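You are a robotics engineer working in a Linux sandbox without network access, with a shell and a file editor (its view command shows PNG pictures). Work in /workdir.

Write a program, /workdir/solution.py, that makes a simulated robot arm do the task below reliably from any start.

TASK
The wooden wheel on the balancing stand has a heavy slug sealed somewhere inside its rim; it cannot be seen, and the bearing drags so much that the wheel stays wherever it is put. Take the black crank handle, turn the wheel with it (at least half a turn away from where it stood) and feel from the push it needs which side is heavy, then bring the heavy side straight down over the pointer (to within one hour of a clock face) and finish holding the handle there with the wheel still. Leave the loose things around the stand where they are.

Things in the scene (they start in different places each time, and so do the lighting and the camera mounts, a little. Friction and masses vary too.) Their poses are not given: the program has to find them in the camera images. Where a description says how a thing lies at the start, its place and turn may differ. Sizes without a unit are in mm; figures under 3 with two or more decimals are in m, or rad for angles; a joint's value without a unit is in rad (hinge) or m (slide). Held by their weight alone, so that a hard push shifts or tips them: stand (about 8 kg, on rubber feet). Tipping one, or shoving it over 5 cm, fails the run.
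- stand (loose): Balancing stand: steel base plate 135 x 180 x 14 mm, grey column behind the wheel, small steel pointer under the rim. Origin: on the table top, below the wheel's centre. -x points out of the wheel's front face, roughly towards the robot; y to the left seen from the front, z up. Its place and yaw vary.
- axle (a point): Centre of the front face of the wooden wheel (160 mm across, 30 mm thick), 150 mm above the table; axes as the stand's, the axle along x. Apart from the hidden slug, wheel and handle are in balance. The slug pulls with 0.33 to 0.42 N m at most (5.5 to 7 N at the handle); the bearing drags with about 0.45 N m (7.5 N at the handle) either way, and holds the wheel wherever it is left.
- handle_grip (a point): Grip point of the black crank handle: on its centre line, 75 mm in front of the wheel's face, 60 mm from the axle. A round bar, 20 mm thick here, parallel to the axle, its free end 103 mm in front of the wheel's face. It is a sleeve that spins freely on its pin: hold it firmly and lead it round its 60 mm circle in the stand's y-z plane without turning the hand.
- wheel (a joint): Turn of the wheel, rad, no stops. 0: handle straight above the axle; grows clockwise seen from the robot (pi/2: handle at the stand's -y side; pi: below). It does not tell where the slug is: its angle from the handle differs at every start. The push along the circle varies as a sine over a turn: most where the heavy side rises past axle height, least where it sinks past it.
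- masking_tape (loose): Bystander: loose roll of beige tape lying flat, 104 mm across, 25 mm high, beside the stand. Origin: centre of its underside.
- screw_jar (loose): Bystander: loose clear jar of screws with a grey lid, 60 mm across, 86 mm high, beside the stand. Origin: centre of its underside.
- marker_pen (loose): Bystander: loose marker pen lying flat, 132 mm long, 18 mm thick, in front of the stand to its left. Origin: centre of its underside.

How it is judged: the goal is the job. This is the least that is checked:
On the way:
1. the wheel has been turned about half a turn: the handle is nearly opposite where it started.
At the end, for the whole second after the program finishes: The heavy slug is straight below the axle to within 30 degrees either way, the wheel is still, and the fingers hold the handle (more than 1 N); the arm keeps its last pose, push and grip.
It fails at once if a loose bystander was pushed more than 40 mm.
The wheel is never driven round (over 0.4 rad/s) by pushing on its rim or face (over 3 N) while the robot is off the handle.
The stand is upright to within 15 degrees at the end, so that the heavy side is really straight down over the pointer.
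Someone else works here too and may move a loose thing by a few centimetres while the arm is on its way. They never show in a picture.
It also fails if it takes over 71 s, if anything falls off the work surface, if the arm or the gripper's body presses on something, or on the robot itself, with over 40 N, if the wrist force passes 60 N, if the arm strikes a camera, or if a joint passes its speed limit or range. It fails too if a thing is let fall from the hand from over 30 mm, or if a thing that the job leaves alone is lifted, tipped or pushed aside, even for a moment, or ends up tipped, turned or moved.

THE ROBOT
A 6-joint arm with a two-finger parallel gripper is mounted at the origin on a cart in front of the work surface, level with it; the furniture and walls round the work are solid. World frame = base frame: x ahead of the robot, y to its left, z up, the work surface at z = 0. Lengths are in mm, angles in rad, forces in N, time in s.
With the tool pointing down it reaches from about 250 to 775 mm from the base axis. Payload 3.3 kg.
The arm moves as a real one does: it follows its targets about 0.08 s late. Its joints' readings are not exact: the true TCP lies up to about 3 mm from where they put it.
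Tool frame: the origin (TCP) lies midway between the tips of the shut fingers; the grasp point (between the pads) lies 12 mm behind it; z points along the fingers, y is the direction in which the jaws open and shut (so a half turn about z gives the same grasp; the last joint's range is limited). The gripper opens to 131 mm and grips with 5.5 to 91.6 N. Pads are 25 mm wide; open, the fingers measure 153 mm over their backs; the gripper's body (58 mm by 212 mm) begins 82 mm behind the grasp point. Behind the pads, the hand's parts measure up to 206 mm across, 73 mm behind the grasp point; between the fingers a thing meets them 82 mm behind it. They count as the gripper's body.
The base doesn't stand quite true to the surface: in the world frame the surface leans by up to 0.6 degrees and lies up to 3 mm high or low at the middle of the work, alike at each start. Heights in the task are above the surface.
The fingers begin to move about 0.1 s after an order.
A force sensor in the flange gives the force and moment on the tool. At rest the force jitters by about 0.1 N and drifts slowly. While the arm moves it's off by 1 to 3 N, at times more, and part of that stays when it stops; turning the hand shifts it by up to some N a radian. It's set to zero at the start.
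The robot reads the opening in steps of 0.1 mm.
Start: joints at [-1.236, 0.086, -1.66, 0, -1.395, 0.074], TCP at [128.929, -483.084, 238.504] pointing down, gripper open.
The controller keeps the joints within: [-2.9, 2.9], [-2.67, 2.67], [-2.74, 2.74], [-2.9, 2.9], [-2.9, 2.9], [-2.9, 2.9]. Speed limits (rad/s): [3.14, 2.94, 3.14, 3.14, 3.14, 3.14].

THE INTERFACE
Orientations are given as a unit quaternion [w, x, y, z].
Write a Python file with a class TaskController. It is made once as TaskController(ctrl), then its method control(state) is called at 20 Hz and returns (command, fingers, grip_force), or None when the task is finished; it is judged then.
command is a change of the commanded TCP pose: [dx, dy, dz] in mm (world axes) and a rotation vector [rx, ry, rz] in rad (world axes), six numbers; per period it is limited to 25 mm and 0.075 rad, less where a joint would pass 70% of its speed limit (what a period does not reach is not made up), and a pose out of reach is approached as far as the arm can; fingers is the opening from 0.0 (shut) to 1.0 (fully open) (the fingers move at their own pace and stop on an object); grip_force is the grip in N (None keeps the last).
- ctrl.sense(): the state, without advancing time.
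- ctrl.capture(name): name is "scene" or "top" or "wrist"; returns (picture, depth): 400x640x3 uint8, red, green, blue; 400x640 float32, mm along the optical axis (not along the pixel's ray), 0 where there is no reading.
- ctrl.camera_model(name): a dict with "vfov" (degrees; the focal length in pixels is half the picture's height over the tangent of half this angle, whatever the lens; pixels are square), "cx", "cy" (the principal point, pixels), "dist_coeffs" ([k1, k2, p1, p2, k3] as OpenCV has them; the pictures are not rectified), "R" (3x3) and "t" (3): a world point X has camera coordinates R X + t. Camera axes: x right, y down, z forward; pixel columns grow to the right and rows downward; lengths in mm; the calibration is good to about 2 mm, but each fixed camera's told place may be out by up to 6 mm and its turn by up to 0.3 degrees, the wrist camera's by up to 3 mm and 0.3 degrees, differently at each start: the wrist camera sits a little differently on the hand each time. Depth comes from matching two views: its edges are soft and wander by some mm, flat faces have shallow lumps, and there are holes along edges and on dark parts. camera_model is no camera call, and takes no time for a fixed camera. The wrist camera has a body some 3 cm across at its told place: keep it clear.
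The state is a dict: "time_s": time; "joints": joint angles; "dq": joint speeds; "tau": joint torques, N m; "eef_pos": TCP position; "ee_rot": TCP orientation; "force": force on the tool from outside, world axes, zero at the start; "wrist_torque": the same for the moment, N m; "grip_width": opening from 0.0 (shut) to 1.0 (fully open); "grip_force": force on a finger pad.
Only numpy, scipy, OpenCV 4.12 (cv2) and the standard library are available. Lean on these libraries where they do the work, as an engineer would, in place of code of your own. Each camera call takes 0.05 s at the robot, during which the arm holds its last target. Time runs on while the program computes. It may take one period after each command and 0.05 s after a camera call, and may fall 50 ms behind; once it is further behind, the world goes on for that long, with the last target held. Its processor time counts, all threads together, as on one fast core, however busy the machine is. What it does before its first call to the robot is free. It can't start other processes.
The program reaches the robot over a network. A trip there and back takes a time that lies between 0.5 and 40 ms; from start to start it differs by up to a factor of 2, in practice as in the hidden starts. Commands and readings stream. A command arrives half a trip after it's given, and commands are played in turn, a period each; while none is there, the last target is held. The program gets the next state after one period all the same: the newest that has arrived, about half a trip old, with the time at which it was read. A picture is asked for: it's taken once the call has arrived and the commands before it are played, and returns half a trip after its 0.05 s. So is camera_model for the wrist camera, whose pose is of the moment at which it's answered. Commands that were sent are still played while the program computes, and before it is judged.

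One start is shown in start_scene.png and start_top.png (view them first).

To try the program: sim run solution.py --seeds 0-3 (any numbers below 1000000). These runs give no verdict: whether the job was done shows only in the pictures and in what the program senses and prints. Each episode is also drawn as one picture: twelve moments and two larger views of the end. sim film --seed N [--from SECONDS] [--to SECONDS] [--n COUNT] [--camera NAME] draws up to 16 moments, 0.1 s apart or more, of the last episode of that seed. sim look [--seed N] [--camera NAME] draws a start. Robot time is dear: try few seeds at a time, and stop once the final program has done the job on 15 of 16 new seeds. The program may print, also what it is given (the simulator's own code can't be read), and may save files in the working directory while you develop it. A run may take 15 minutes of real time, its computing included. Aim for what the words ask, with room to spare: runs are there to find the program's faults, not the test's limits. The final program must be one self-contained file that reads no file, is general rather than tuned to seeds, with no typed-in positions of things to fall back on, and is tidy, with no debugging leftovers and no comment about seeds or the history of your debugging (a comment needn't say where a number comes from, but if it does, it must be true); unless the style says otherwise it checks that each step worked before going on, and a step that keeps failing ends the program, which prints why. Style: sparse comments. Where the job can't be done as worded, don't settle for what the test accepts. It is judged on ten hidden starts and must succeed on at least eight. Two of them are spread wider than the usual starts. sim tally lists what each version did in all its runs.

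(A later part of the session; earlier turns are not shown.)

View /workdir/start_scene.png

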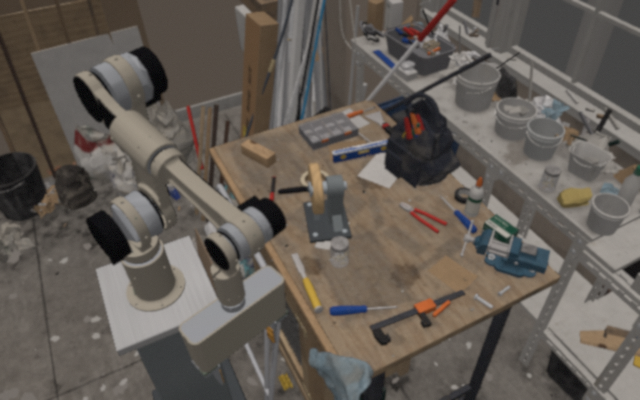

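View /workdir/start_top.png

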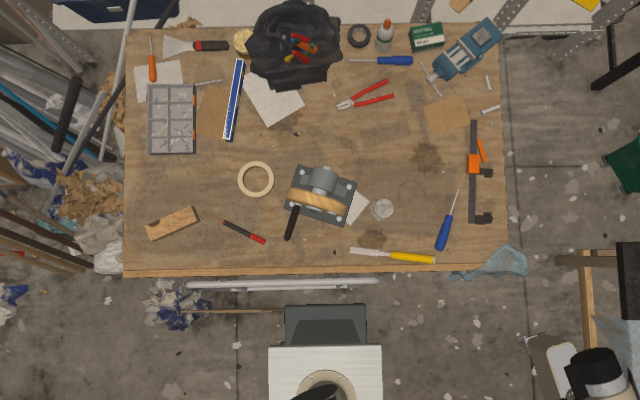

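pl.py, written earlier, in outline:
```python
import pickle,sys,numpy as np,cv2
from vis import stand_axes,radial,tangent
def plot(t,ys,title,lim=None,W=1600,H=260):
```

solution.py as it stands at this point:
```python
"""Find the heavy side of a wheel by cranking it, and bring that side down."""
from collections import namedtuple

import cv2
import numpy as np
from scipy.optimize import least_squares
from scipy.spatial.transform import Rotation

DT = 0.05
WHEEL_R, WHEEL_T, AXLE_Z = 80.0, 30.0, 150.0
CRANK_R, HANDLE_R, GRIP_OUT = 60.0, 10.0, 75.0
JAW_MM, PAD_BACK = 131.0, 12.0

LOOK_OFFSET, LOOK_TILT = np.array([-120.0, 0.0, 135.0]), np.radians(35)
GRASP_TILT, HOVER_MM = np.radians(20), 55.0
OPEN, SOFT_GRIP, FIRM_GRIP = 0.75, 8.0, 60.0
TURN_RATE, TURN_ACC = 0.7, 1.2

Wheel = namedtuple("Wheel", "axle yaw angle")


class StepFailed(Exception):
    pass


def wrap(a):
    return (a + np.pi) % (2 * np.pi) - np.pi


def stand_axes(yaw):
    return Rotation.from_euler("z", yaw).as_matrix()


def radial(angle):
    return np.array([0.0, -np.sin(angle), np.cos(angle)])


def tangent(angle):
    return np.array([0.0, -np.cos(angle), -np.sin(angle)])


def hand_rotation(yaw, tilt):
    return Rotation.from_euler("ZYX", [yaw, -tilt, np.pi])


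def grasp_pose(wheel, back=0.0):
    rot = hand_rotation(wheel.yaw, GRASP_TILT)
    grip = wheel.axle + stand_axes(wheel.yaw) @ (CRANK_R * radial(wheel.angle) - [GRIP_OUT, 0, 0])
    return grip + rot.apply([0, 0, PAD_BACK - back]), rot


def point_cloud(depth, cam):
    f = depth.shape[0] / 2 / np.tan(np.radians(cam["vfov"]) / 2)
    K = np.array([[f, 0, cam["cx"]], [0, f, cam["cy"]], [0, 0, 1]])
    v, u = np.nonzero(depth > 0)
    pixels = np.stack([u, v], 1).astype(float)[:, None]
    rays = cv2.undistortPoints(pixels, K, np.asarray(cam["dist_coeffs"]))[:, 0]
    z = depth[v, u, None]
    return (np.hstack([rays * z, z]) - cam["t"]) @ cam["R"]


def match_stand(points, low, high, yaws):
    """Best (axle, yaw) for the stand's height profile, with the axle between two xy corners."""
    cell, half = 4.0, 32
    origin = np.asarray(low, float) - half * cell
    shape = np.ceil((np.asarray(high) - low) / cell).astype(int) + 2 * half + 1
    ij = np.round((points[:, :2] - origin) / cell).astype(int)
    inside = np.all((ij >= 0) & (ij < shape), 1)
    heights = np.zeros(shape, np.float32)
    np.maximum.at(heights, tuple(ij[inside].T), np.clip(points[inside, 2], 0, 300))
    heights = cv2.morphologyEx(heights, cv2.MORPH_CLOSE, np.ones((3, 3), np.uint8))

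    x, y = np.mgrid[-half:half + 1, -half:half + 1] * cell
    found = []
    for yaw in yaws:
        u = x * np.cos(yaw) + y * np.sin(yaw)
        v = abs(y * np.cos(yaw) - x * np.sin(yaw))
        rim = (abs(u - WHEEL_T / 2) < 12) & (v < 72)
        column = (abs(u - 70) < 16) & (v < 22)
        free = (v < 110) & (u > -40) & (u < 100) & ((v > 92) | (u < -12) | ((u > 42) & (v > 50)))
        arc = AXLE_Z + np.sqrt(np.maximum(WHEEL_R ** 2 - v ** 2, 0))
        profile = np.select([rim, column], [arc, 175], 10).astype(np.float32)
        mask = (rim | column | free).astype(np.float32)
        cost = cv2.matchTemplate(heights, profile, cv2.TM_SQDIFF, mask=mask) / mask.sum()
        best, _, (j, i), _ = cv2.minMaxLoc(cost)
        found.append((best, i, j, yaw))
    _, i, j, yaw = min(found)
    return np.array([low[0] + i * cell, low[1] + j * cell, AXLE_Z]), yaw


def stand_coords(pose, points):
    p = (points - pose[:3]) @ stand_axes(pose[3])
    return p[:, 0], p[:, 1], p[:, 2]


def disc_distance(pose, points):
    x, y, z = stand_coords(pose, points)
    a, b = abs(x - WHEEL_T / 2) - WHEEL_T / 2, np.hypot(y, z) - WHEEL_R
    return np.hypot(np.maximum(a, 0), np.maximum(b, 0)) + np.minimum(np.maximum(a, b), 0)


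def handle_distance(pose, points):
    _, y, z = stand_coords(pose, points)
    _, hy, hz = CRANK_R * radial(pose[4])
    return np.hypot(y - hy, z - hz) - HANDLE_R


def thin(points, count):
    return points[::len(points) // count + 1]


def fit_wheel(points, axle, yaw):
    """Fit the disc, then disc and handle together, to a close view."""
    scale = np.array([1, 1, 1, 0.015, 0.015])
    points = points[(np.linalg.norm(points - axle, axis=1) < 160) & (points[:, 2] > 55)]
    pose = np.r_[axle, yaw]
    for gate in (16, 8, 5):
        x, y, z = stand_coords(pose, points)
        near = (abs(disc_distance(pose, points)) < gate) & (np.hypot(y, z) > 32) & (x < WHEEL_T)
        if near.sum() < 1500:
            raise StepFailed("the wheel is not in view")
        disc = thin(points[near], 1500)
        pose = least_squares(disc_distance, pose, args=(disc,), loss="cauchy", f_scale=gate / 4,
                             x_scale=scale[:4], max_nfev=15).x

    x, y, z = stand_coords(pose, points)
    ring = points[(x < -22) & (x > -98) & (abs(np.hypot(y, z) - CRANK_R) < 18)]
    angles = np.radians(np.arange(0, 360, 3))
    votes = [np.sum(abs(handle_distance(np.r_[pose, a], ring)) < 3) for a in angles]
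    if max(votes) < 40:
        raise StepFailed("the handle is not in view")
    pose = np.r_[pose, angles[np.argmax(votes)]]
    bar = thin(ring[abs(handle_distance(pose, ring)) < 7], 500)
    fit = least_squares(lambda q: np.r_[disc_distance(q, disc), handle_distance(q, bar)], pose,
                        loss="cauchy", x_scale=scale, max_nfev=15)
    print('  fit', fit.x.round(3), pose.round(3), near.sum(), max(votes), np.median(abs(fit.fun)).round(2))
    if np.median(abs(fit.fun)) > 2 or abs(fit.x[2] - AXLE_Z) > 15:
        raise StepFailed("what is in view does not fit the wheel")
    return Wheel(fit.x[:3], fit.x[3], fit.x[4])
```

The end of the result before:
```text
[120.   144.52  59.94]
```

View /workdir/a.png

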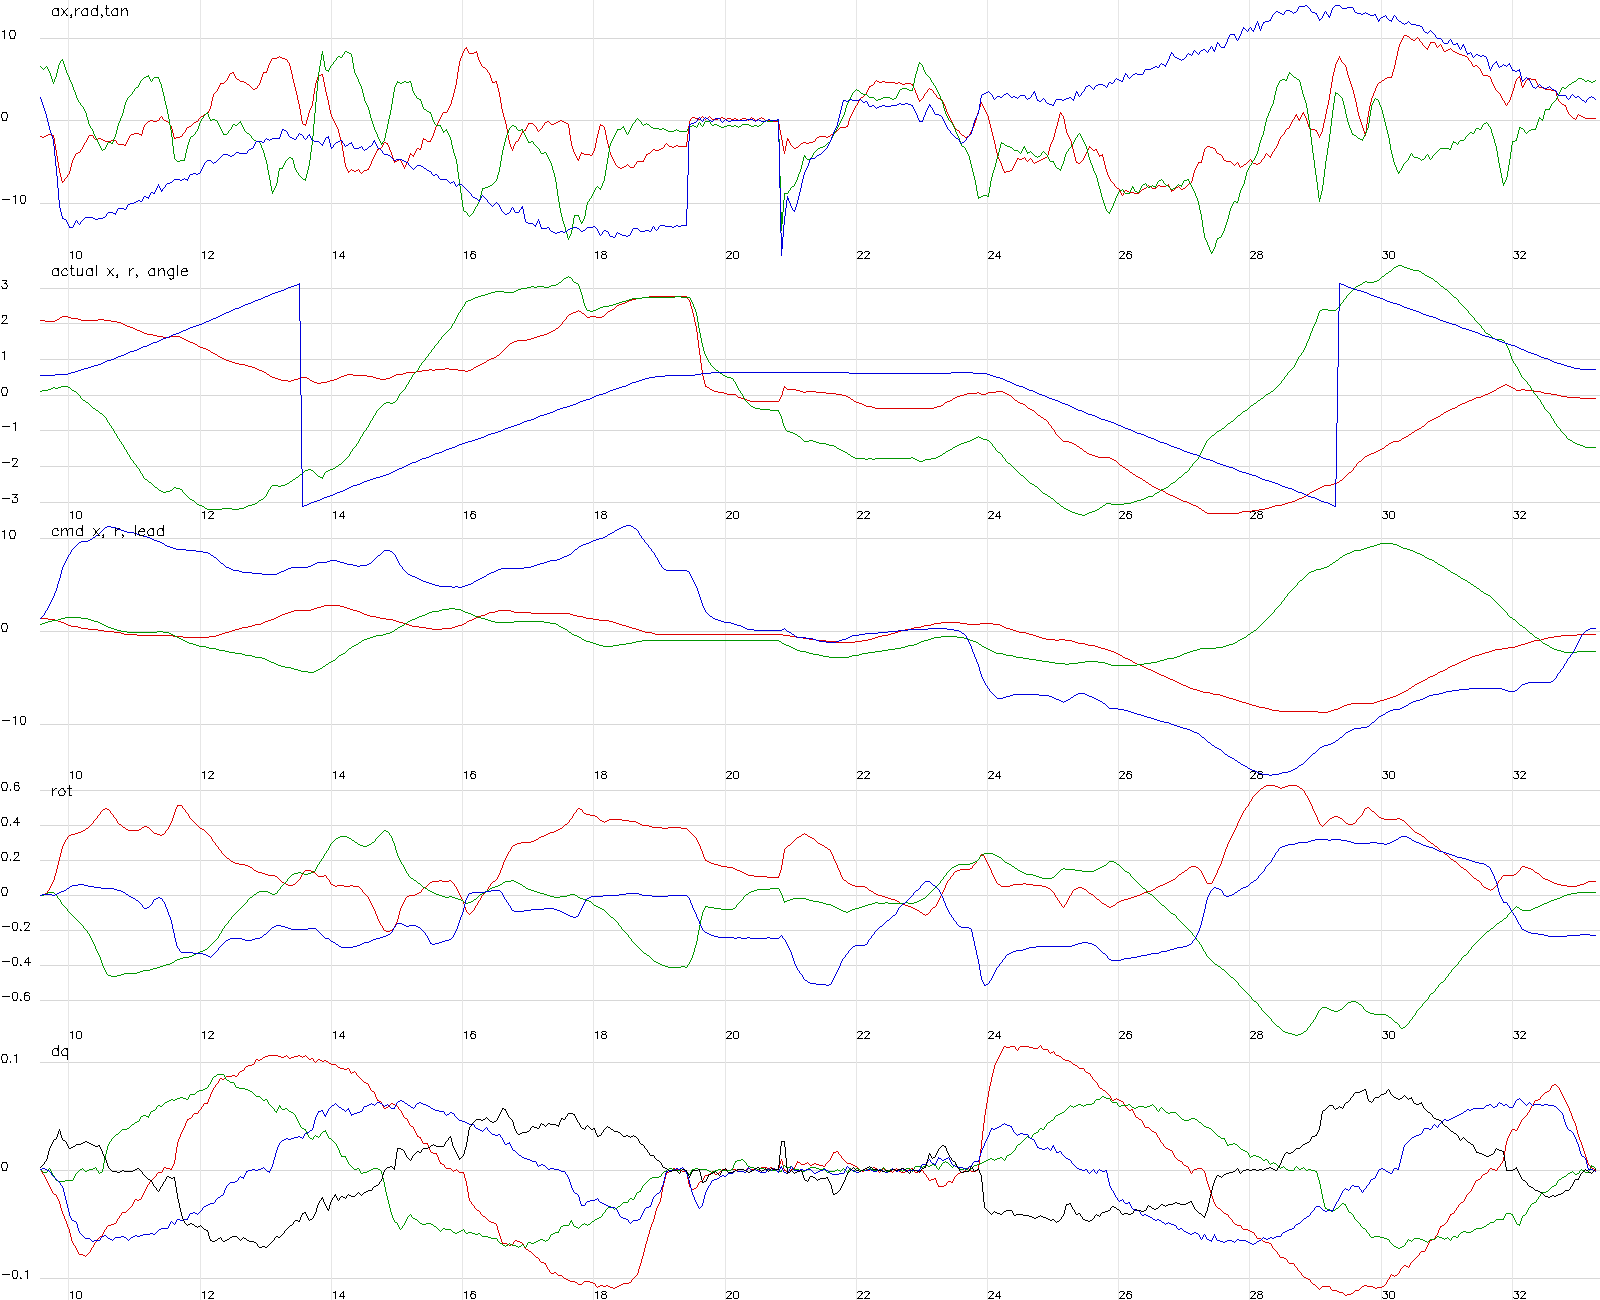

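```bash
cd /workdir; python3 - <<'E'
s=open('vis.py').read()
s=s.replace("""    print('  fit', fit.x.round(3), pose.round(3), near.sum(), max(votes), np.median(abs(fit.fun)).round(2))\n""","")
a=s.index('LOOK_OFFSET');b=s.index('Wheel = ')
s=s[:a]+'''LOOK_OFFSET, LOOK_TILT = np.array([-120.0, 0.0, 135.0]), np.radians(35)
GRASP_TILT, HOVER_BACK, HOVER_UP = np.radians(20), 20.0, 100.0
OPEN_MM, SOFT_GRIP, FIRM_GRIP = 100.0, 8.0, 70.0
TURN_RATE, TURN_ACC = 0.8, 1.2
GIVE, MAX_GIVE = 0.03, 0.5  # mm per N and period; mm per period
MAX_CRANK_FORCE = 35.0
ATTEMPTS, LATEST_RETRY_S = 3, 32.0

'''+s[b:]
a=s.index('def grasp_pose');b=s.index('def point_cloud')
s=s[:a]+'''def grasp_pose(wheel):
    rot = hand_rotation(wheel.yaw, GRASP_TILT)
    grip = wheel.axle + stand_axes(wheel.yaw) @ (CRANK_R * radial(wheel.angle) - [GRIP_OUT, 0, 0])
    return grip + rot.apply([0, 0, PAD_BACK]), rot


def hover_pose(wheel):
    pos, rot = grasp_pose(wheel)
    return pos + stand_axes(wheel.yaw) @ [-HOVER_BACK, 0, wheel.axle[2] + HOVER_UP - pos[2]], rot


'''+s[b:]
s+='''

def is_in_place(points, wheel):
    pose = np.r_[wheel.axle, wheel.yaw, wheel.angle]
    x, y, z = stand_coords(pose, points)
    face = (abs(x) < 5) & (abs(np.hypot(y, z) - 52) < 20)
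    bar = handle_distance(pose, points[(x < -22) & (x > -98)])
    return face.sum() > 800 and np.sum(abs(bar) < 4) > max(40, 0.5 * np.sum(bar < 20))


def fit_centre(path):
    """Centre of the crank circle through a path given in the stand's axes."""
    fit = least_squares(lambda c: np.linalg.norm(path[:, 1:] - c, axis=1) - CRANK_R, path[:, 1:].mean(0))
    return np.r_[path[:, 0].mean(), fit.x]


def crank_angle(offset):
    return np.arctan2(-offset[..., 1], offset[..., 2])


def fit_slug(angles, forces):
    """Fit push = pull * sin(angle + lead) + drag over one sweep; returns pull * exp(i lead)."""
    push = -forces[:, 1] * np.cos(angles) - forces[:, 2] * np.sin(angles)
    basis = np.c_[np.sin(angles), np.cos(angles), np.ones_like(angles)]
    fit = least_squares(lambda c: basis @ c - push, np.zeros(3), loss="soft_l1")
    return complex(*fit.x[:2])


class TaskController:
    def __init__(self, ctrl):
        self.ctrl = ctrl
        self.state = ctrl.sense()
        self.opening, self.grip = OPEN_MM, SOFT_GRIP
        self.bias = np.zeros(3)
        self.pos, self.rot = self.hand()
        self.axes, self.centre, self.angle = np.eye(3), np.zeros(3), 0.0
        self.steps = self.run()

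    def control(self, state):
        self.state = state
        try:
            command = next(self.steps, None)
        except StepFailed as why:
            print(f"Gave up: {why}")
            return None
        return None if command is None else (command, self.opening / JAW_MM, self.grip)

    def run(self):
        axle, yaw = self.survey()
        for attempt in range(1, ATTEMPTS + 1):
            try:
                wheel = yield from self.locate(axle, yaw)
                axle, yaw = wheel.axle, wheel.yaw
                yield from self.take_handle(wheel)
                centre, goal = yield from self.feel_slug()
                yield from self.park(centre, goal)
                return
            except StepFailed as why:
                if attempt == ATTEMPTS or self.state["time_s"] > LATEST_RETRY_S:
                    raise
                print(f"Starting over: {why}")
            yield from self.back_off()

    # Sensing

    def hand(self):
        return np.array(self.state["eef_pos"]), Rotation.from_quat(np.roll(self.state["ee_rot"], -1))

    def force(self):
        return self.state["force"] - self.bias

    def survey(self):
        points = point_cloud(self.ctrl.capture("top")[1], self.ctrl.camera_model("top"))
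        return match_stand(points, (330, -380), (850, 380), np.radians(np.arange(-72, 73, 6)))

    def wrist_points(self):
        points = point_cloud(self.ctrl.capture("wrist")[1], self.ctrl.camera_model("wrist"))
        pos, rot = self.hand()
        x, y, z = ((points - pos) @ rot.as_matrix()).T
        fingers = (z < 6) & (abs(x) < 25) & (abs(y) > self.state["grip_width"] * JAW_MM / 2 - 8)
        return points[~fingers & (points[:, 2] < AXLE_Z + WHEEL_R + 20)]

    def look(self, axle, yaw):
        points = self.wrist_points()
        yaws = yaw + np.radians(np.arange(-24, 25, 6))
        return fit_wheel(points, *match_stand(points, axle[:2] - 80, axle[:2] + 80, yaws))

    def check_hold(self):
        width = self.state["grip_width"] * JAW_MM
        if abs(width - 2 * HANDLE_R) > 6 or self.state["grip_force"] < FIRM_GRIP / 3:
            raise StepFailed(f"the handle is not held (opening {width:.1f} mm)")

    # Motion

    def step_to(self, pos, rot):
        command = np.r_[pos - self.pos, (rot * self.rot.inv()).as_rotvec()]
        self.pos, self.rot = pos, rot
        return command

    def wait(self, seconds):
        for _ in range(round(seconds / DT)):
            yield np.zeros(6)

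    def tare(self):
        readings = []
        for command in self.wait(0.4):
            yield command
            readings.append(self.state["force"])
        self.bias = np.mean(readings, 0)

    def move(self, pos, rot, speed=200.0, max_force=20.0, arch=0.0):
        start, start_rot, start_force = self.pos, self.rot, np.array(self.state["force"])
        turn = (rot * start_rot.inv()).as_rotvec()
        seconds = max(np.linalg.norm(pos - start) / speed, np.linalg.norm(turn) / 0.5, 0.5)
        for s in np.linspace(0, 1, round(seconds / DT) + 1)[1:]:
            s = s * s * (3 - 2 * s)
            point = start + s * (pos - start) + [0, 0, 4 * arch * s * (1 - s)]
            yield self.step_to(point, Rotation.from_rotvec(s * turn) * start_rot)
            if np.linalg.norm(self.state["force"] - start_force) > max_force:
                raise StepFailed("the hand met something on its way")
        yield from self.wait(0.4)
        reached, reached_rot = self.hand()
        if np.linalg.norm(reached - pos) > 5:
            self.pos, self.rot = reached, reached_rot
            raise StepFailed("the arm did not reach its target")

    def comply(self, seconds):
        for _ in range(round(seconds / DT)):
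            give = np.clip(GIVE * self.force(), -MAX_GIVE, MAX_GIVE)
            yield self.step_to(self.pos + give, self.rot)

    def crank(self, turn):
        """Lead the handle round, giving way to forces off the circle; returns the steady part's samples."""
        self.centre = self.pos - self.axes @ (CRANK_R * radial(self.angle))
        left, speed, path, forces = abs(turn), 0.0, [], []
        while left > 1e-6:
            speed = min(TURN_RATE, speed + TURN_ACC * DT, np.sqrt(2 * TURN_ACC * left), left / DT)
            left -= speed * DT
            self.angle += np.sign(turn) * speed * DT
            yield self.step_to(self.centre + self.axes @ (CRANK_R * radial(self.angle)), self.rot)

            self.check_hold()
            force = self.force() @ self.axes
            if np.linalg.norm(force) > MAX_CRANK_FORCE:
                raise StepFailed("the crank binds")
            outward = radial(crank_angle((self.state["eef_pos"] - self.centre) @ self.axes))
            stray = (force @ outward) * outward + [force[0], 0, 0]
            self.centre = self.centre + self.axes @ np.clip(GIVE * stray, -MAX_GIVE, MAX_GIVE)
            if abs(turn) - left > 0.4:
                path.append(self.state["eef_pos"] @ self.axes)
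                forces.append(force)
        yield from self.wait(0.2)
        return np.array(path), np.array(forces)

    # Steps of the job

    def locate(self, axle, yaw):
        view = axle + stand_axes(yaw) @ LOOK_OFFSET
        arch = 0.1 * np.linalg.norm(view - self.pos)
        yield from self.move(view, hand_rotation(yaw, LOOK_TILT), arch=arch)
        wheel = self.look(axle, yaw)
        for _ in range(3):
            yield from self.move(*hover_pose(wheel), speed=120)
            before, wheel = wheel, self.look(wheel.axle, wheel.yaw)
            if np.linalg.norm(grasp_pose(wheel)[0] - grasp_pose(before)[0]) < 8:
                return wheel
        raise StepFailed("the views of the handle do not agree")

    def take_handle(self, wheel):
        yield from self.move(*grasp_pose(wheel), speed=70, max_force=12)
        if not is_in_place(self.wrist_points(), wheel):
            raise StepFailed("the handle is not between the fingers")
        self.opening = 2 * HANDLE_R + 16
        yield from self.wait(0.4)
        yield from self.tare()
        while self.opening > 2 * HANDLE_R - 8:
            self.opening -= 1.0
            yield from self.comply(DT)
        self.opening = 0.0
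        yield from self.comply(0.3)
        self.grip = FIRM_GRIP
        yield from self.comply(0.5)
        self.check_hold()
        self.axes, self.angle = stand_axes(wheel.yaw), wheel.angle

    def feel_slug(self):
        """One turn each way; returns the circle's centre and the crank angle that puts the slug lowest."""
        sweeps = []
        for direction in (1, -1):
            sweeps.append((yield from self.crank(direction * (2 * np.pi + 0.4))))
        centre = fit_centre(np.vstack([path for path, _ in sweeps]))
        forth, back = (fit_slug(crank_angle(path - centre), forces) for path, forces in sweeps)
        slug, mismatch = (forth + back) / 2, abs(np.angle(forth / back))
        print(f"Slug pulls {abs(slug):.1f} N, {np.degrees(np.angle(slug)):.0f} deg from the handle; "
              f"the two turns differ by {np.degrees(mismatch):.0f} deg")
        if not 3.0 < abs(slug) < 10.0 or mismatch > np.radians(40):
            raise StepFailed("the push gives no clear heavy side")
        return centre, np.pi - np.angle(slug)

    def park(self, centre, goal):
        def error():
            return wrap(goal - crank_angle(self.state["eef_pos"] @ self.axes - centre))

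        for _ in range(3):
            yield from self.crank(wrap(goal - self.angle + 0.0) if abs(error()) > 1 else error())
            yield from self.comply(1.0)
            yield from self.wait(0.8)
            self.check_hold()
            self.angle = goal - error()
            if abs(error()) < np.radians(6):
                print(f"Done: parked {np.degrees(error()):.1f} deg from the felt low point")
                return
        raise StepFailed("the handle does not settle at the goal")

    def back_off(self):
        self.opening, self.grip = OPEN_MM, SOFT_GRIP
        yield from self.wait(0.7)
        self.pos, self.rot = self.pos, self.rot
        height = max(self.pos[2], AXLE_Z + HOVER_UP)
        yield from self.move(np.r_[self.pos[:2], height], self.rot, speed=120, max_force=35)
'''
s=s.replace("""        self.pos, self.rot = self.pos, self.rot\n""","")
s=s.replace("""            yield from self.crank(wrap(goal - self.angle + 0.0) if abs(error()) > 1 else error())
""","""            self.angle = goal - error()
            yield from self.crank(error() + np.sign(error()) * SPRING_LAG)
""").replace("""            self.check_hold()
            self.angle = goal - error()
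""","""            self.check_hold()
""").replace("MAX_CRANK_FORCE = 35.0\n","MAX_CRANK_FORCE = 35.0\nSPRING_LAG = 0.05  # rad by which the handle trails its target against the bearing's drag\n")
open('solution.py','w').write(s)
E
cat > dev.py <<'E'

import pickle as _pk, os as _os
_Base=TaskController
class _C:
    def __init__(s,c): s.c=c;s.caps=[]
    def sense(s): return s.c.sense()
    def capture(s,n): s.last=s.c.capture(n);return s.last
    def camera_model(s,n): m=s.c.camera_model(n);s.caps.append((n,)+tuple(s.last)+(m,));return m
_iip=is_in_place
def is_in_place(points,wheel):
    pose = np.r_[wheel.axle, wheel.yaw, wheel.angle]
    x, y, z = stand_coords(pose, points)
    bar = handle_distance(pose, points[(x < -22) & (x > -98)])
    print('inplace',((abs(x) < 5) & (abs(np.hypot(y, z) - 52) < 20)).sum(),np.sum(abs(bar) < 4),np.sum(bar<20))
    return _iip(points,wheel)
class TaskController(_Base):
    tag=''
    def __init__(s,c):
        s._c=_C(c);s._log=[];super().__init__(s._c);s._n='d/r_%s.pk'%_os.urandom(2).hex();print(s._n)
    def look(s,a,y):
        w=super().look(a,y);print('look',a.round(),w.axle.round(1),round(w.yaw,3),round(w.angle,3));return w
    def take_handle(s,w):
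        s.yaw=w.yaw;yield from super().take_handle(w)
    def run(s):
        yield from super().run()
        print('t',s.state['time_s']);yield from s.wait(1.2)
        s.opening=OPEN_MM;yield from s.wait(1);b=s.bias;yield from s.tare();print('bias drift',(s.bias-b)@s.axes);s.bias=b
        if AIR:
            s.check_hold=lambda:0;global GIVE;GIVE=0
            yield from s.move(s.pos-s.axes@[65,0,0],s.rot,speed=80)
            for d in(1,-1):
                p,f=yield from s.crank(d*6.68);print('air',abs(fit_slug(crank_angle(p-fit_centre(p)),f)),f.mean(0),f.std(0))
    def control(s,st):
        r=super().control(st)
        s._log.append(dict(st,tag=s.tag,cmd=s.pos.copy(),**{k:np.copy(getattr(s,k,np.nan)) for k in('angle','yaw','centre','bias')}))
        if r is None: _pk.dump(dict(log=s._log,caps=s._c.caps),open(s._n,'wb'))
        return r
AIR=True
E
cat > ik.py <<'E'
from solution import *
import itertools
def fk(q):
    c=Rotation.identity();r=[]
    for a,s,x in zip('zyyzyz',(1,1,-1,1,-1,1),q): c=c*Rotation.from_euler(a,s*x);r.append(c)
    return np.array([0,0,279.])+r[0].apply([0,13.5,0])+r[1].apply([0,0,391.8])+r[2].apply([0,0,472.2])+r[3].apply([0,-50.4,0])+r[4].apply([0,0,348.3]),r[5]*Rotation.from_euler('z',np.pi)
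def ik(p,R):
    def f(q): a,b=fk(q);return np.r_[(a-p)/300,(b*R.inv()).as_rotvec()]
    r=least_squares(f,[0,-.2,-2,0,-1,0]);return r.x,r.cost
for x in (450,500,720):
  Q=[]
  for y,yaw in itertools.product((-140,140),(-.6,0,.6)):
    A=np.array([x,y,146.])
    for P in [(A+stand_axes(yaw)@LOOK_OFFSET,hand_rotation(yaw,LOOK_TILT))]+[grasp_pose(Wheel(A,yaw,a)) for a in (0,1.57,3.14,4.7)]:
        q,c=ik(*P);Q.append(np.r_[q,c])
  print(x,np.min(Q,0).round(2),np.max(Q,0).round(2))
E
python3 ik.py; cat solution.py dev.py > try.py; sim run try.py --seeds 0,1,3
```

```text
450 [-0.97 -0.81 -2.44 -0.61 -1.46 -1.65  0.  ] [ 1.12  0.04 -1.95  0.62 -0.7   1.84  0.  ]
500 [-0.87 -0.68 -2.34 -0.63 -1.39 -1.57  0.  ] [ 1.    0.14 -1.85  0.62 -0.66  1.76  0.  ]
720 [-0.56 -0.1  -1.92 -0.63 -1.22 -1.31  0.  ] [ 0.66  0.58 -1.26  0.59 -0.69  1.47  0.  ]
seed 0: ran (56.46 s, 0.28 s of it while the program computed)
  peaks (forces smoothed over 0.04 s; joint_speed as a share of its limit): {'wrist_N': 21.85, 'joint_speed': 0.31}
  printed:
    d/r_1a69.pk
    look [642. -12. 150.] [635.2 -15.5 144. ] -0.343 1.956
    look [635. -16. 144.] [636.2 -15.4 146.6] -0.35 1.963
    inplace 30150 5013 5112
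    Slug pulls 6.5 N, -27 deg from the handle; the two turns differ by 0 deg
    Done: parked -1.7 deg from the felt low point
    t 33.1417
    bias drift [ 0.38967569 -0.45986627 -0.44357221]
    air 0.4303784661652195 [ 0.19343616 -0.25898527 -0.31568436] [0.40446148 0.44353384 0.38785235]
    air 0.3245155654011985 [ 0.20836452 -0.18693951 -0.33235026] [0.38864746 0.42410306 0.43269186]
seed 1: ran (56.01 s, 0.35 s of it while the program computed)
  peaks (forces smoothed over 0.04 s; joint_speed as a share of its limit): {'wrist_N': 19.83, 'joint_speed': 0.26}
  printed:
    d/r_eb16.pk
    look [646.  44. 150.] [650.   33.  144.3] 0.303 5.144
    look [650.  33. 144.] [649.4  31.9 144.4] 0.301 5.142
    inplace 11164 5601 5720
    Slug pulls 6.3 N, 150 deg from the handle; the two turns differ by 0 deg
    Done: parked 3.5 deg from the felt low point
    t 32.6833
    bias drift [-0.09322079 -0.01510358 -0.38205844]
    air 0.37507459989280584 [-0.0690046   0.07922584 -0.39285159] [0.38326794 0.45297692 0.36563432]
    air 0.3346826982145655 [-0.06431086 -0.03034013 -0.32637863] [0.35290357 0.4482011  0.3804134 ]
seed 3: ran (60.72 s, 0.33 s of it while the program computed)
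  peaks (forces smoothed over 0.04 s; joint_speed as a share of its limit): {'wrist_N': 23.42, 'joint_speed': 0.38}
  printed:
    d/r_c4a3.pk
    look [510.  36. 150.] [506.4  38.7 146.8] 0.052 3.78
    look [506.  39. 147.] [506.6  37.9 147.3] 0.053 3.774
    inplace 30245 5451 5596
    Slug pulls 5.8 N, 158 deg from the handle; the two turns differ by 1 deg
    Done: parked -0.2 deg from the felt low point
    t 37.3917
    bias drift [-0.2695389   0.39384759  0.05700858]
    air 0.3686777144410441 [-0.03739706  0.28032372 -0.16120619] [0.36987426 0.42558364 0.42094886]
    air 0.3472839546475269 [ 0.04516093  0.28622985 -0.1860869 ] [0.36263922 0.42337257 0.45072694]
seed 0 drawn, picture: /workdir/pics/film_10_0.png
seed 1 drawn, picture: /workdir/pics/film_10_1.png
seed 3 drawn, picture: /workdir/pics/film_10_3.png
3 run
```

```bash
cd /workdir; python3 - <<'E'
from pl import *
from solution import fit_centre
ims=[]
for n in('1a69','eb16','c4a3'):
    o,D,L=load(f'd/r_{n}.pk');k=D['time_s']<40;D={a:b[k] for a,b in D.items()};t=D['time_s'];R=stand_axes(D['yaw'][-1])
    h=D['grip_force']>30;p=D['eef_pos']@R;p-=fit_centre(p[h]);a=np.arctan2(-p[:,1],p[:,2]);f=(D['force']-D['bias'])@R
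    e=np.c_[0*a,-np.sin(a),np.cos(a)];tt=np.c_[0*a,-np.cos(a),-np.sin(a)]
    ims+=[plot(t,[f[:,0],(f*e).sum(1),(f*tt).sum(1)],'ax,rad,tan'),plot(t,[p[:,0],np.hypot(p[:,1],p[:,2])-60,a,D['grip_width']*131-20],'x,r,a,w',(-5,5),H=200)]
cv2.imwrite('a.png',np.vstack(ims))
E
```

View /workdir/a.png

```bash
cd /workdir; sim film --seed 3 --from 6 --to 38 --n 16 --camera wrist
```

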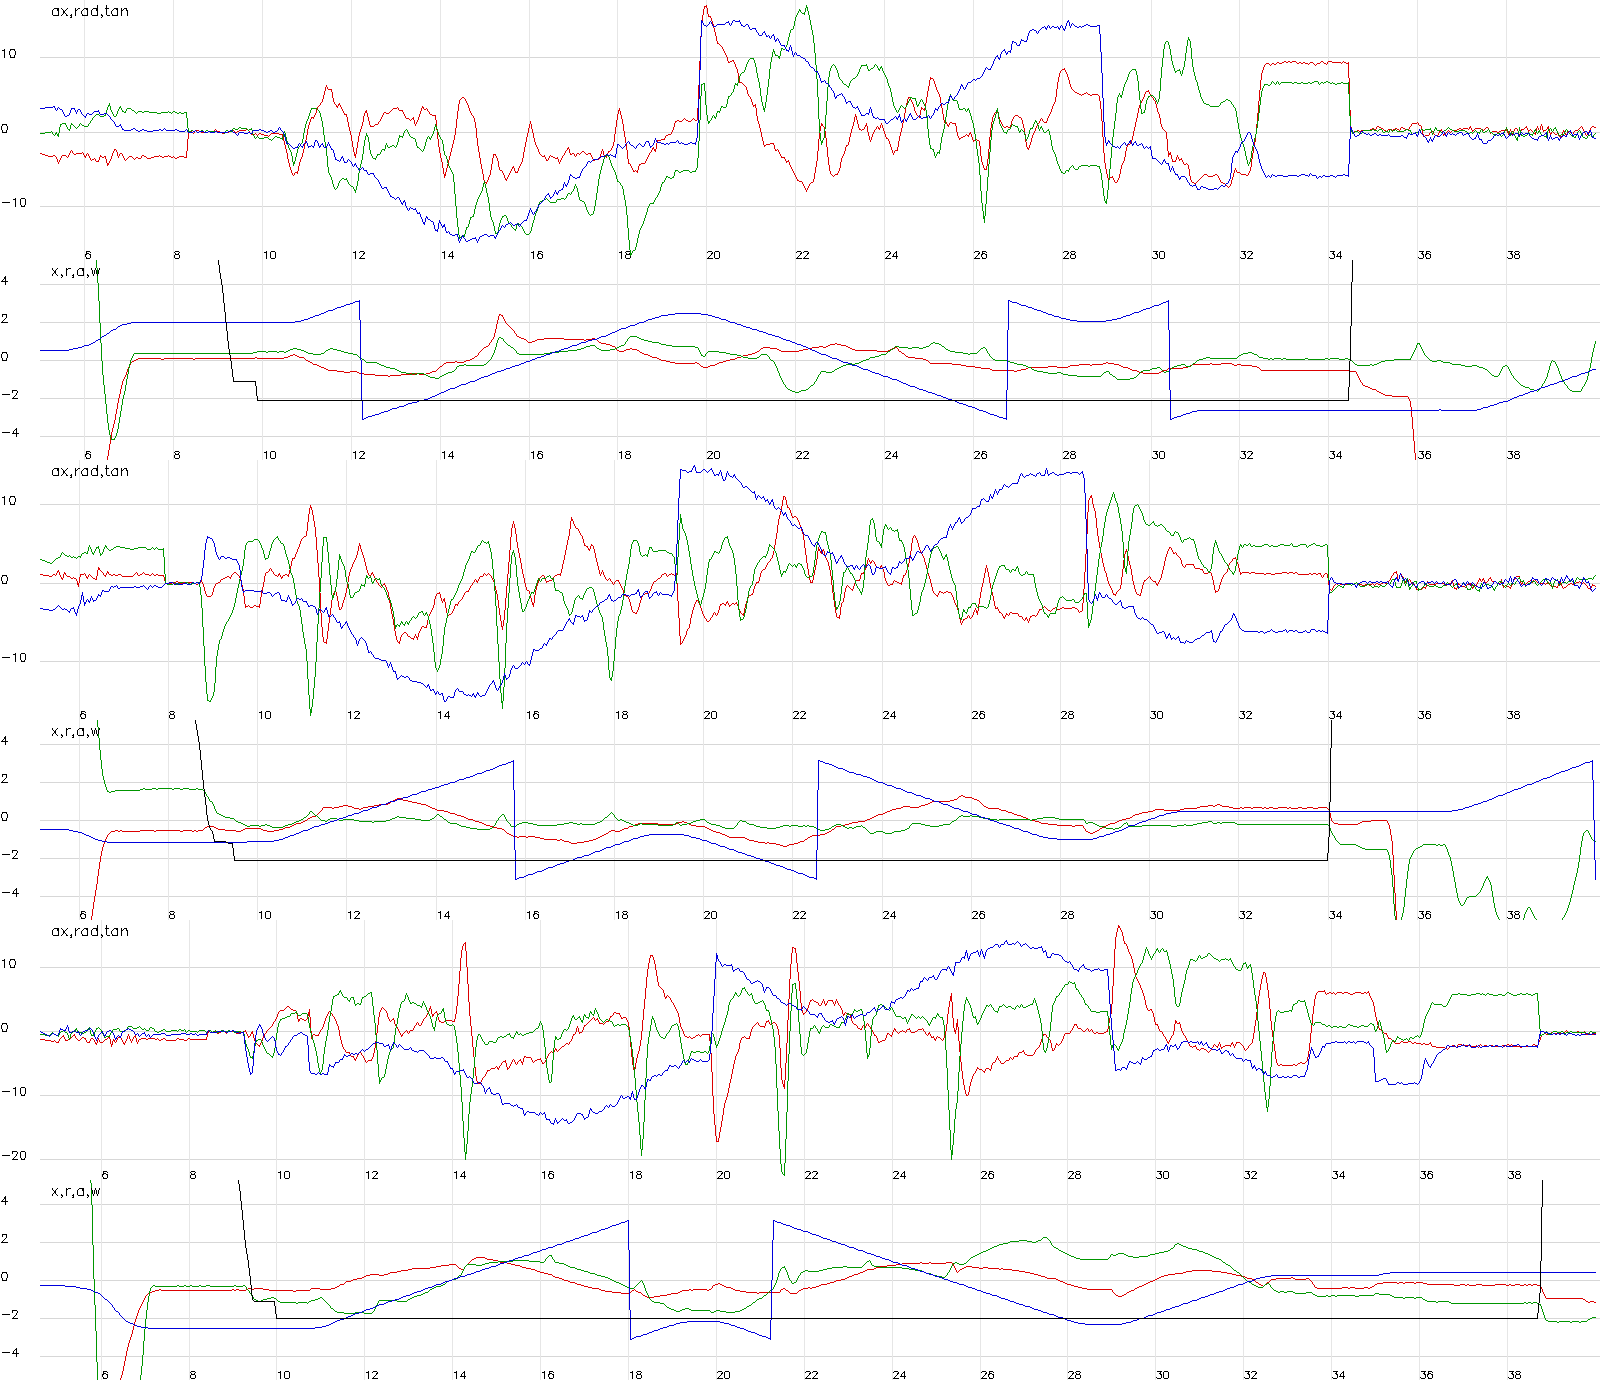

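```text
picture: /workdir/pics/part_0_3.png
```

```bash
cd /workdir; python3 - <<'E'
s=open('solution.py').read()
s=s.replace("TURN_RATE, TURN_ACC = 0.8, 1.2","TURN_RATE, TURN_ACC = 0.6, 0.8")
s=s.replace("""            self.centre = self.centre + self.axes @ np.clip(GIVE * stray, -MAX_GIVE, MAX_GIVE)
""","""            self.centre = self.centre + self.axes @ np.clip(GIVE * stray, -MAX_GIVE, MAX_GIVE)
            radius += np.clip(GIVE * (force @ outward), -MAX_GIVE, MAX_GIVE) - 0.02 * (radius - CRANK_R)
""")
s=s.replace("left, speed, path, forces = abs(turn), 0.0, [], []","left, speed, radius, path, forces = abs(turn), 0.0, CRANK_R, [], []")
s=s.replace("self.centre + self.axes @ (CRANK_R * radial(self.angle)), self.rot)","self.centre + self.axes @ (radius * radial(self.angle)), self.rot)")
s=s.replace("""            yield from self.wait(0.8)
            self.check_hold()
            if abs(error()) < np.radians(6):
""","""            yield from self.wait(0.6)
            before = error()
            yield from self.wait(0.6)
            self.check_hold()
            if abs(error()) < np.radians(6) and abs(error() - before) < 0.01:
""")
open('solution.py','w').write(s)
E
sed -i 's/AIR=True/AIR=False/' dev.py
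cat > pl3.py <<'E'
from pl import *
from solution import fit_centre
ims=[]
for n in sys.argv[1:]:
    o,D,L=load(f'd/r_{n}.pk');t=D['time_s'];R=stand_axes(D['yaw'][-1])
    h=D['grip_force']>30;p=D['eef_pos']@R;c=fit_centre(p[h]);p-=c;q=D['cmd']@R-c;a=np.arctan2(-p[:,1],p[:,2]);f=(D['force']-D['bias'])@R
    e=np.c_[0*a,-np.sin(a),np.cos(a)];tt=np.c_[0*a,-np.cos(a),-np.sin(a)]
    r=(f*e).sum(1);print(n,'rms ax,rad',f[h,0].std(),np.sqrt((r[h]**2).mean()),'max',abs(f[h,0]).max(),abs(r[h]).max())
    ims+=[plot(t,[f[:,0],r,(f*tt).sum(1)],'ax,rad,tan'),plot(t,[p[:,0],np.hypot(p[:,1],p[:,2])-60,a,np.hypot(q[:,1],q[:,2])-60],'x,r,a,cmd r',(-6,6),H=200)]
cv2.imwrite('a.png',np.vstack(ims))
E
cat solution.py dev.py > try.py; sim run try.py --seeds 0,3 | tee out.txt; python3 pl3.py 1a69 c4a3;python3 pl3.py $(grep -oP 'r_\K....(?=.pk)' out.txt)
```

View /workdir/a.png

View /workdir/pics/part_0_3.png

```text
seed 0: ran (44.06 s, 0.33 s of it while the program computed)
  peaks (forces smoothed over 0.04 s; joint_speed as a share of its limit): {'wrist_N': 17.42, 'joint_speed': 0.31}
  printed:
    d/r_4c4b.pk
    look [642. -12. 150.] [635.2 -15.5 144. ] -0.343 1.956
    look [635. -16. 144.] [636.2 -15.4 146.6] -0.35 1.963
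    inplace 30150 5013 5112
    Slug pulls 6.6 N, -27 deg from the handle; the two turns differ by 0 deg
    Done: parked -4.0 deg from the felt low point
    t 40.1417
    bias drift [ 0.33905459 -0.23016847 -0.24496375]
seed 3: ran (46.17 s, 0.33 s of it while the program computed)
  peaks (forces smoothed over 0.04 s; joint_speed as a share of its limit): {'wrist_N': 21.8, 'joint_speed': 0.38}
  printed:
    d/r_28b1.pk
    look [510.  36. 150.] [506.4  38.7 146.8] 0.052 3.78
    look [506.  39. 147.] [506.6  37.9 147.3] 0.053 3.774
    inplace 30245 5451 5596
    Slug pulls 5.8 N, 157 deg from the handle; the two turns differ by 1 deg
    Done: parked -0.7 deg from the felt low point
    t 42.2417
    bias drift [-0.28012613  0.35459376 -0.11809757]
seed 0 drawn, picture: /workdir/pics/film_12_0.png
seed 3 drawn, picture: /workdir/pics/film_12_3.png
2 run
1a69 rms ax,rad 4.9946972364490625 7.080884587585097 max 17.111119322950195 16.994390100247827
c4a3 rms ax,rad 4.513773115901497 5.617941007707786 max 17.207695913365974 22.396541600676912
4c4b rms ax,rad 4.013607776809372 3.4721974366681048 max 10.004668476500772 9.627097519160438
28b1 rms ax,rad 4.021699464497093 4.388506404736435 max 17.36487830110936 18.843911531674298
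```

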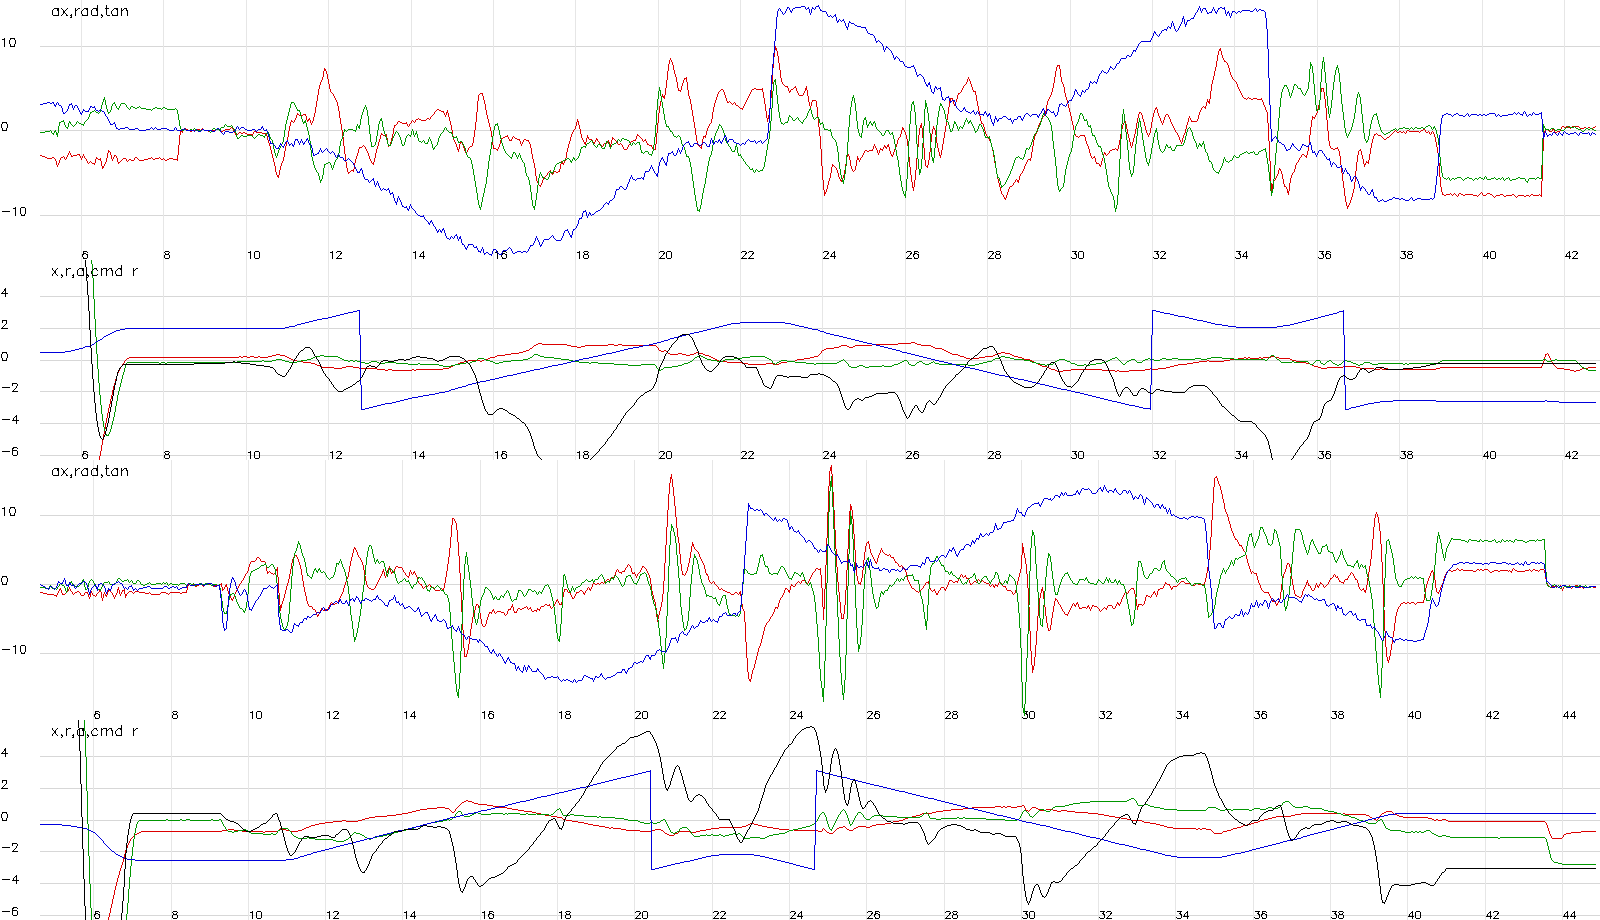

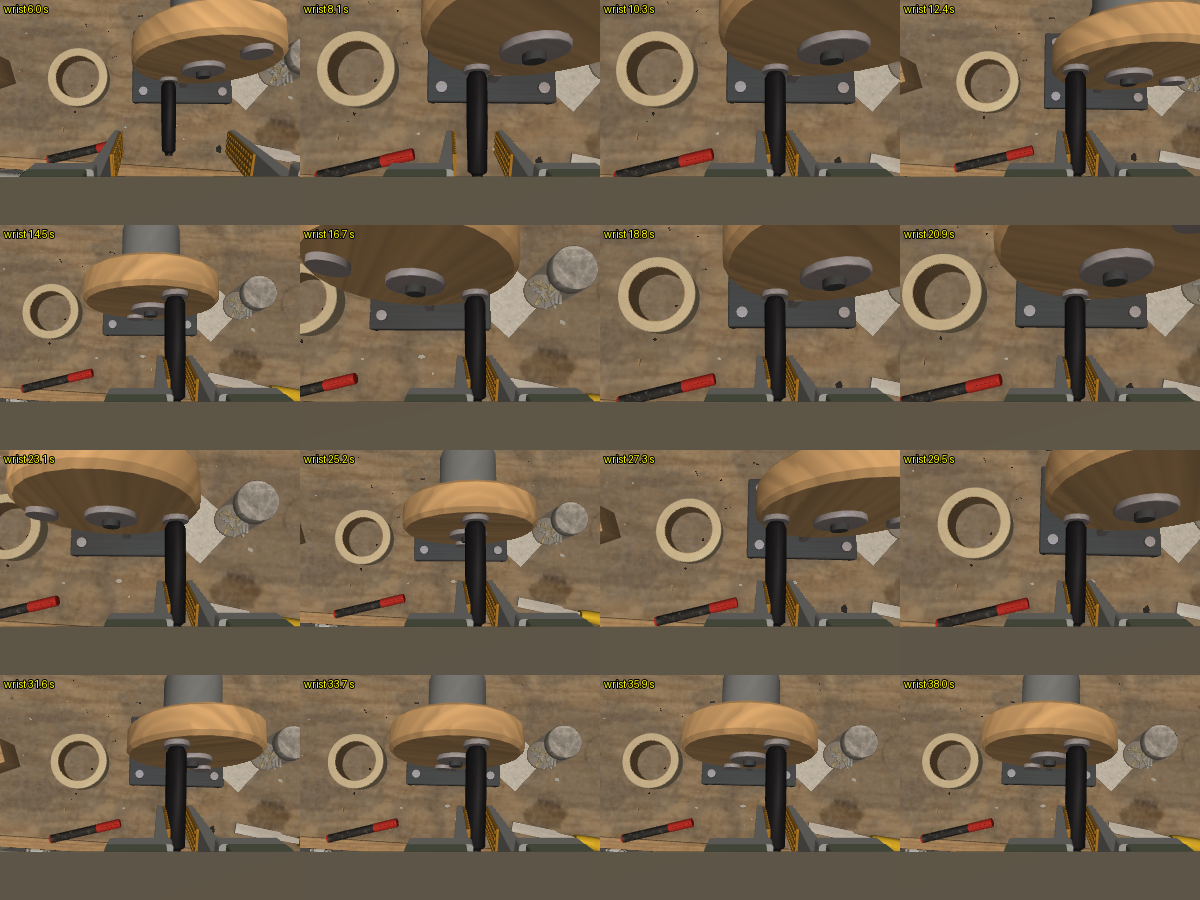

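```bash
cd /workdir; python3 - <<'E'
s=open('solution.py').read()
def rep(a,b):
    global s
    assert a in s,a
    s=s.replace(a,b)
rep("""            stray = (force @ outward) * outward + [force[0], 0, 0]
            self.centre = self.centre + self.axes @ np.clip(GIVE * stray, -MAX_GIVE, MAX_GIVE)
            radius += np.clip(GIVE * (force @ outward), -MAX_GIVE, MAX_GIVE) - 0.02 * (radius - CRANK_R)
""","""            along, out = np.clip(GIVE * np.array([force[0], force @ outward]), -MAX_GIVE, MAX_GIVE)
            centre += self.axes @ (CENTRE_SHARE * out * outward + [along, 0, 0])
            radius += (1 - CENTRE_SHARE) * out - RADIUS_LEAK * (radius - CRANK_R)
""")
rep("self.centre = self.pos","centre = self.pos")
rep("self.axes, self.centre, self.angle = np.eye(3), np.zeros(3), 0.0","self.axes, self.angle = np.eye(3), 0.0")
s=s.replace("self.centre","centre")
rep("MAX_CRANK_FORCE = 35.0","CENTRE_SHARE, RADIUS_LEAK = 0.35, 0.01\nMAX_CRANK_FORCE = 40.0")
rep("3, 32.0","3, 27.0")
rep("100.0, 8.0, 70.0","120.0, 8.0, 70.0")
rep("""max_force:
                raise""","""max_force:
                yield self.step_to(self.pos + np.clip(self.hand()[0] - self.pos, -14, 14), self.rot)
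                raise""")
rep("""    _, i, j, yaw = min(found)
""","""    best, i, j, yaw = min(found)
    if best > 60 ** 2:
        raise StepFailed("the stand is not in view")
""")
rep("yield from self.wait(0.4)\n        yield from self.tare()","yield from self.wait(0.6)\n        yield from self.tare()")
open('solution.py','w').write(s)
E
sed 's/^    if best > 60/    print("cost",round(best**.5,1))\n    if best > 600/' solution.py > tmp.py
python3 - <<'E'
from tmp import *
import pickle,glob
Y=np.radians(np.arange(-72,73,6))
for i in range(4):
    o=pickle.load(open(f'd/p{i}.pk','rb'));P=point_cloud(*o['top'][1:]);a,y=match_stand(P,(330,-380),(850,380),Y)
    Q=P.copy();Q[np.linalg.norm(P[:,:2]-a[:2],axis=1)<130,2]=0;print(a,'without:',match_stand(Q,(330,-380),(850,380),Y))
for n in ('1a69','eb16','c4a3','2ea8'):
    o=pickle.load(open(f'd/r_{n}.pk','rb'));a,y=match_stand(point_cloud(*o['caps'][0][2:]),(330,-380),(850,380),Y)
    for c in o['caps'][1:3]:
        P=point_cloud(*c[2:]);P=P[P[:,2]<240];print('wrist',match_stand(P,a[:2]-80,a[:2]+80,y+np.radians(np.arange(-24,25,6))))
E
```

```text
cost 16.9
cost 85.2
[510.  36. 150.] without: (array([766., 372., 150.]), np.float64(1.2566370614359172))
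cost 26.8
cost 84.1
[534. -32. 150.] without: (array([802., 376., 150.]), np.float64(1.2566370614359172))
cost 29.1
cost 84.1
[646.  44. 150.] without: (array([762., 380., 150.]), np.float64(1.2566370614359172))
cost 22.2
cost 86.7
[642. -12. 150.] without: (array([794., 380., 150.]), np.float64(1.2566370614359172))
cost 22.2
cost 36.7
wrist (array([642., -12., 150.]), np.float64(-0.3141592653589793))
cost 35.7
wrist (array([638., -16., 150.]), np.float64(-0.3141592653589793))
cost 29.1
cost 38.9
wrist (array([654.,  28., 150.]), np.float64(0.3141592653589793))
cost 38.7
wrist (array([654.,  28., 150.]), np.float64(0.3141592653589793))
cost 16.9
cost 33.3
wrist (array([514.,  36., 150.]), np.float64(0.0))
cost 25.7
wrist (array([510.,  32., 150.]), np.float64(0.0))
cost 26.8
cost 48.2
wrist (array([534., -28., 150.]), np.float64(-0.3141592653589793))
cost 46.7
wrist (array([530., -36., 150.]), np.float64(-0.20943951023931953))
```

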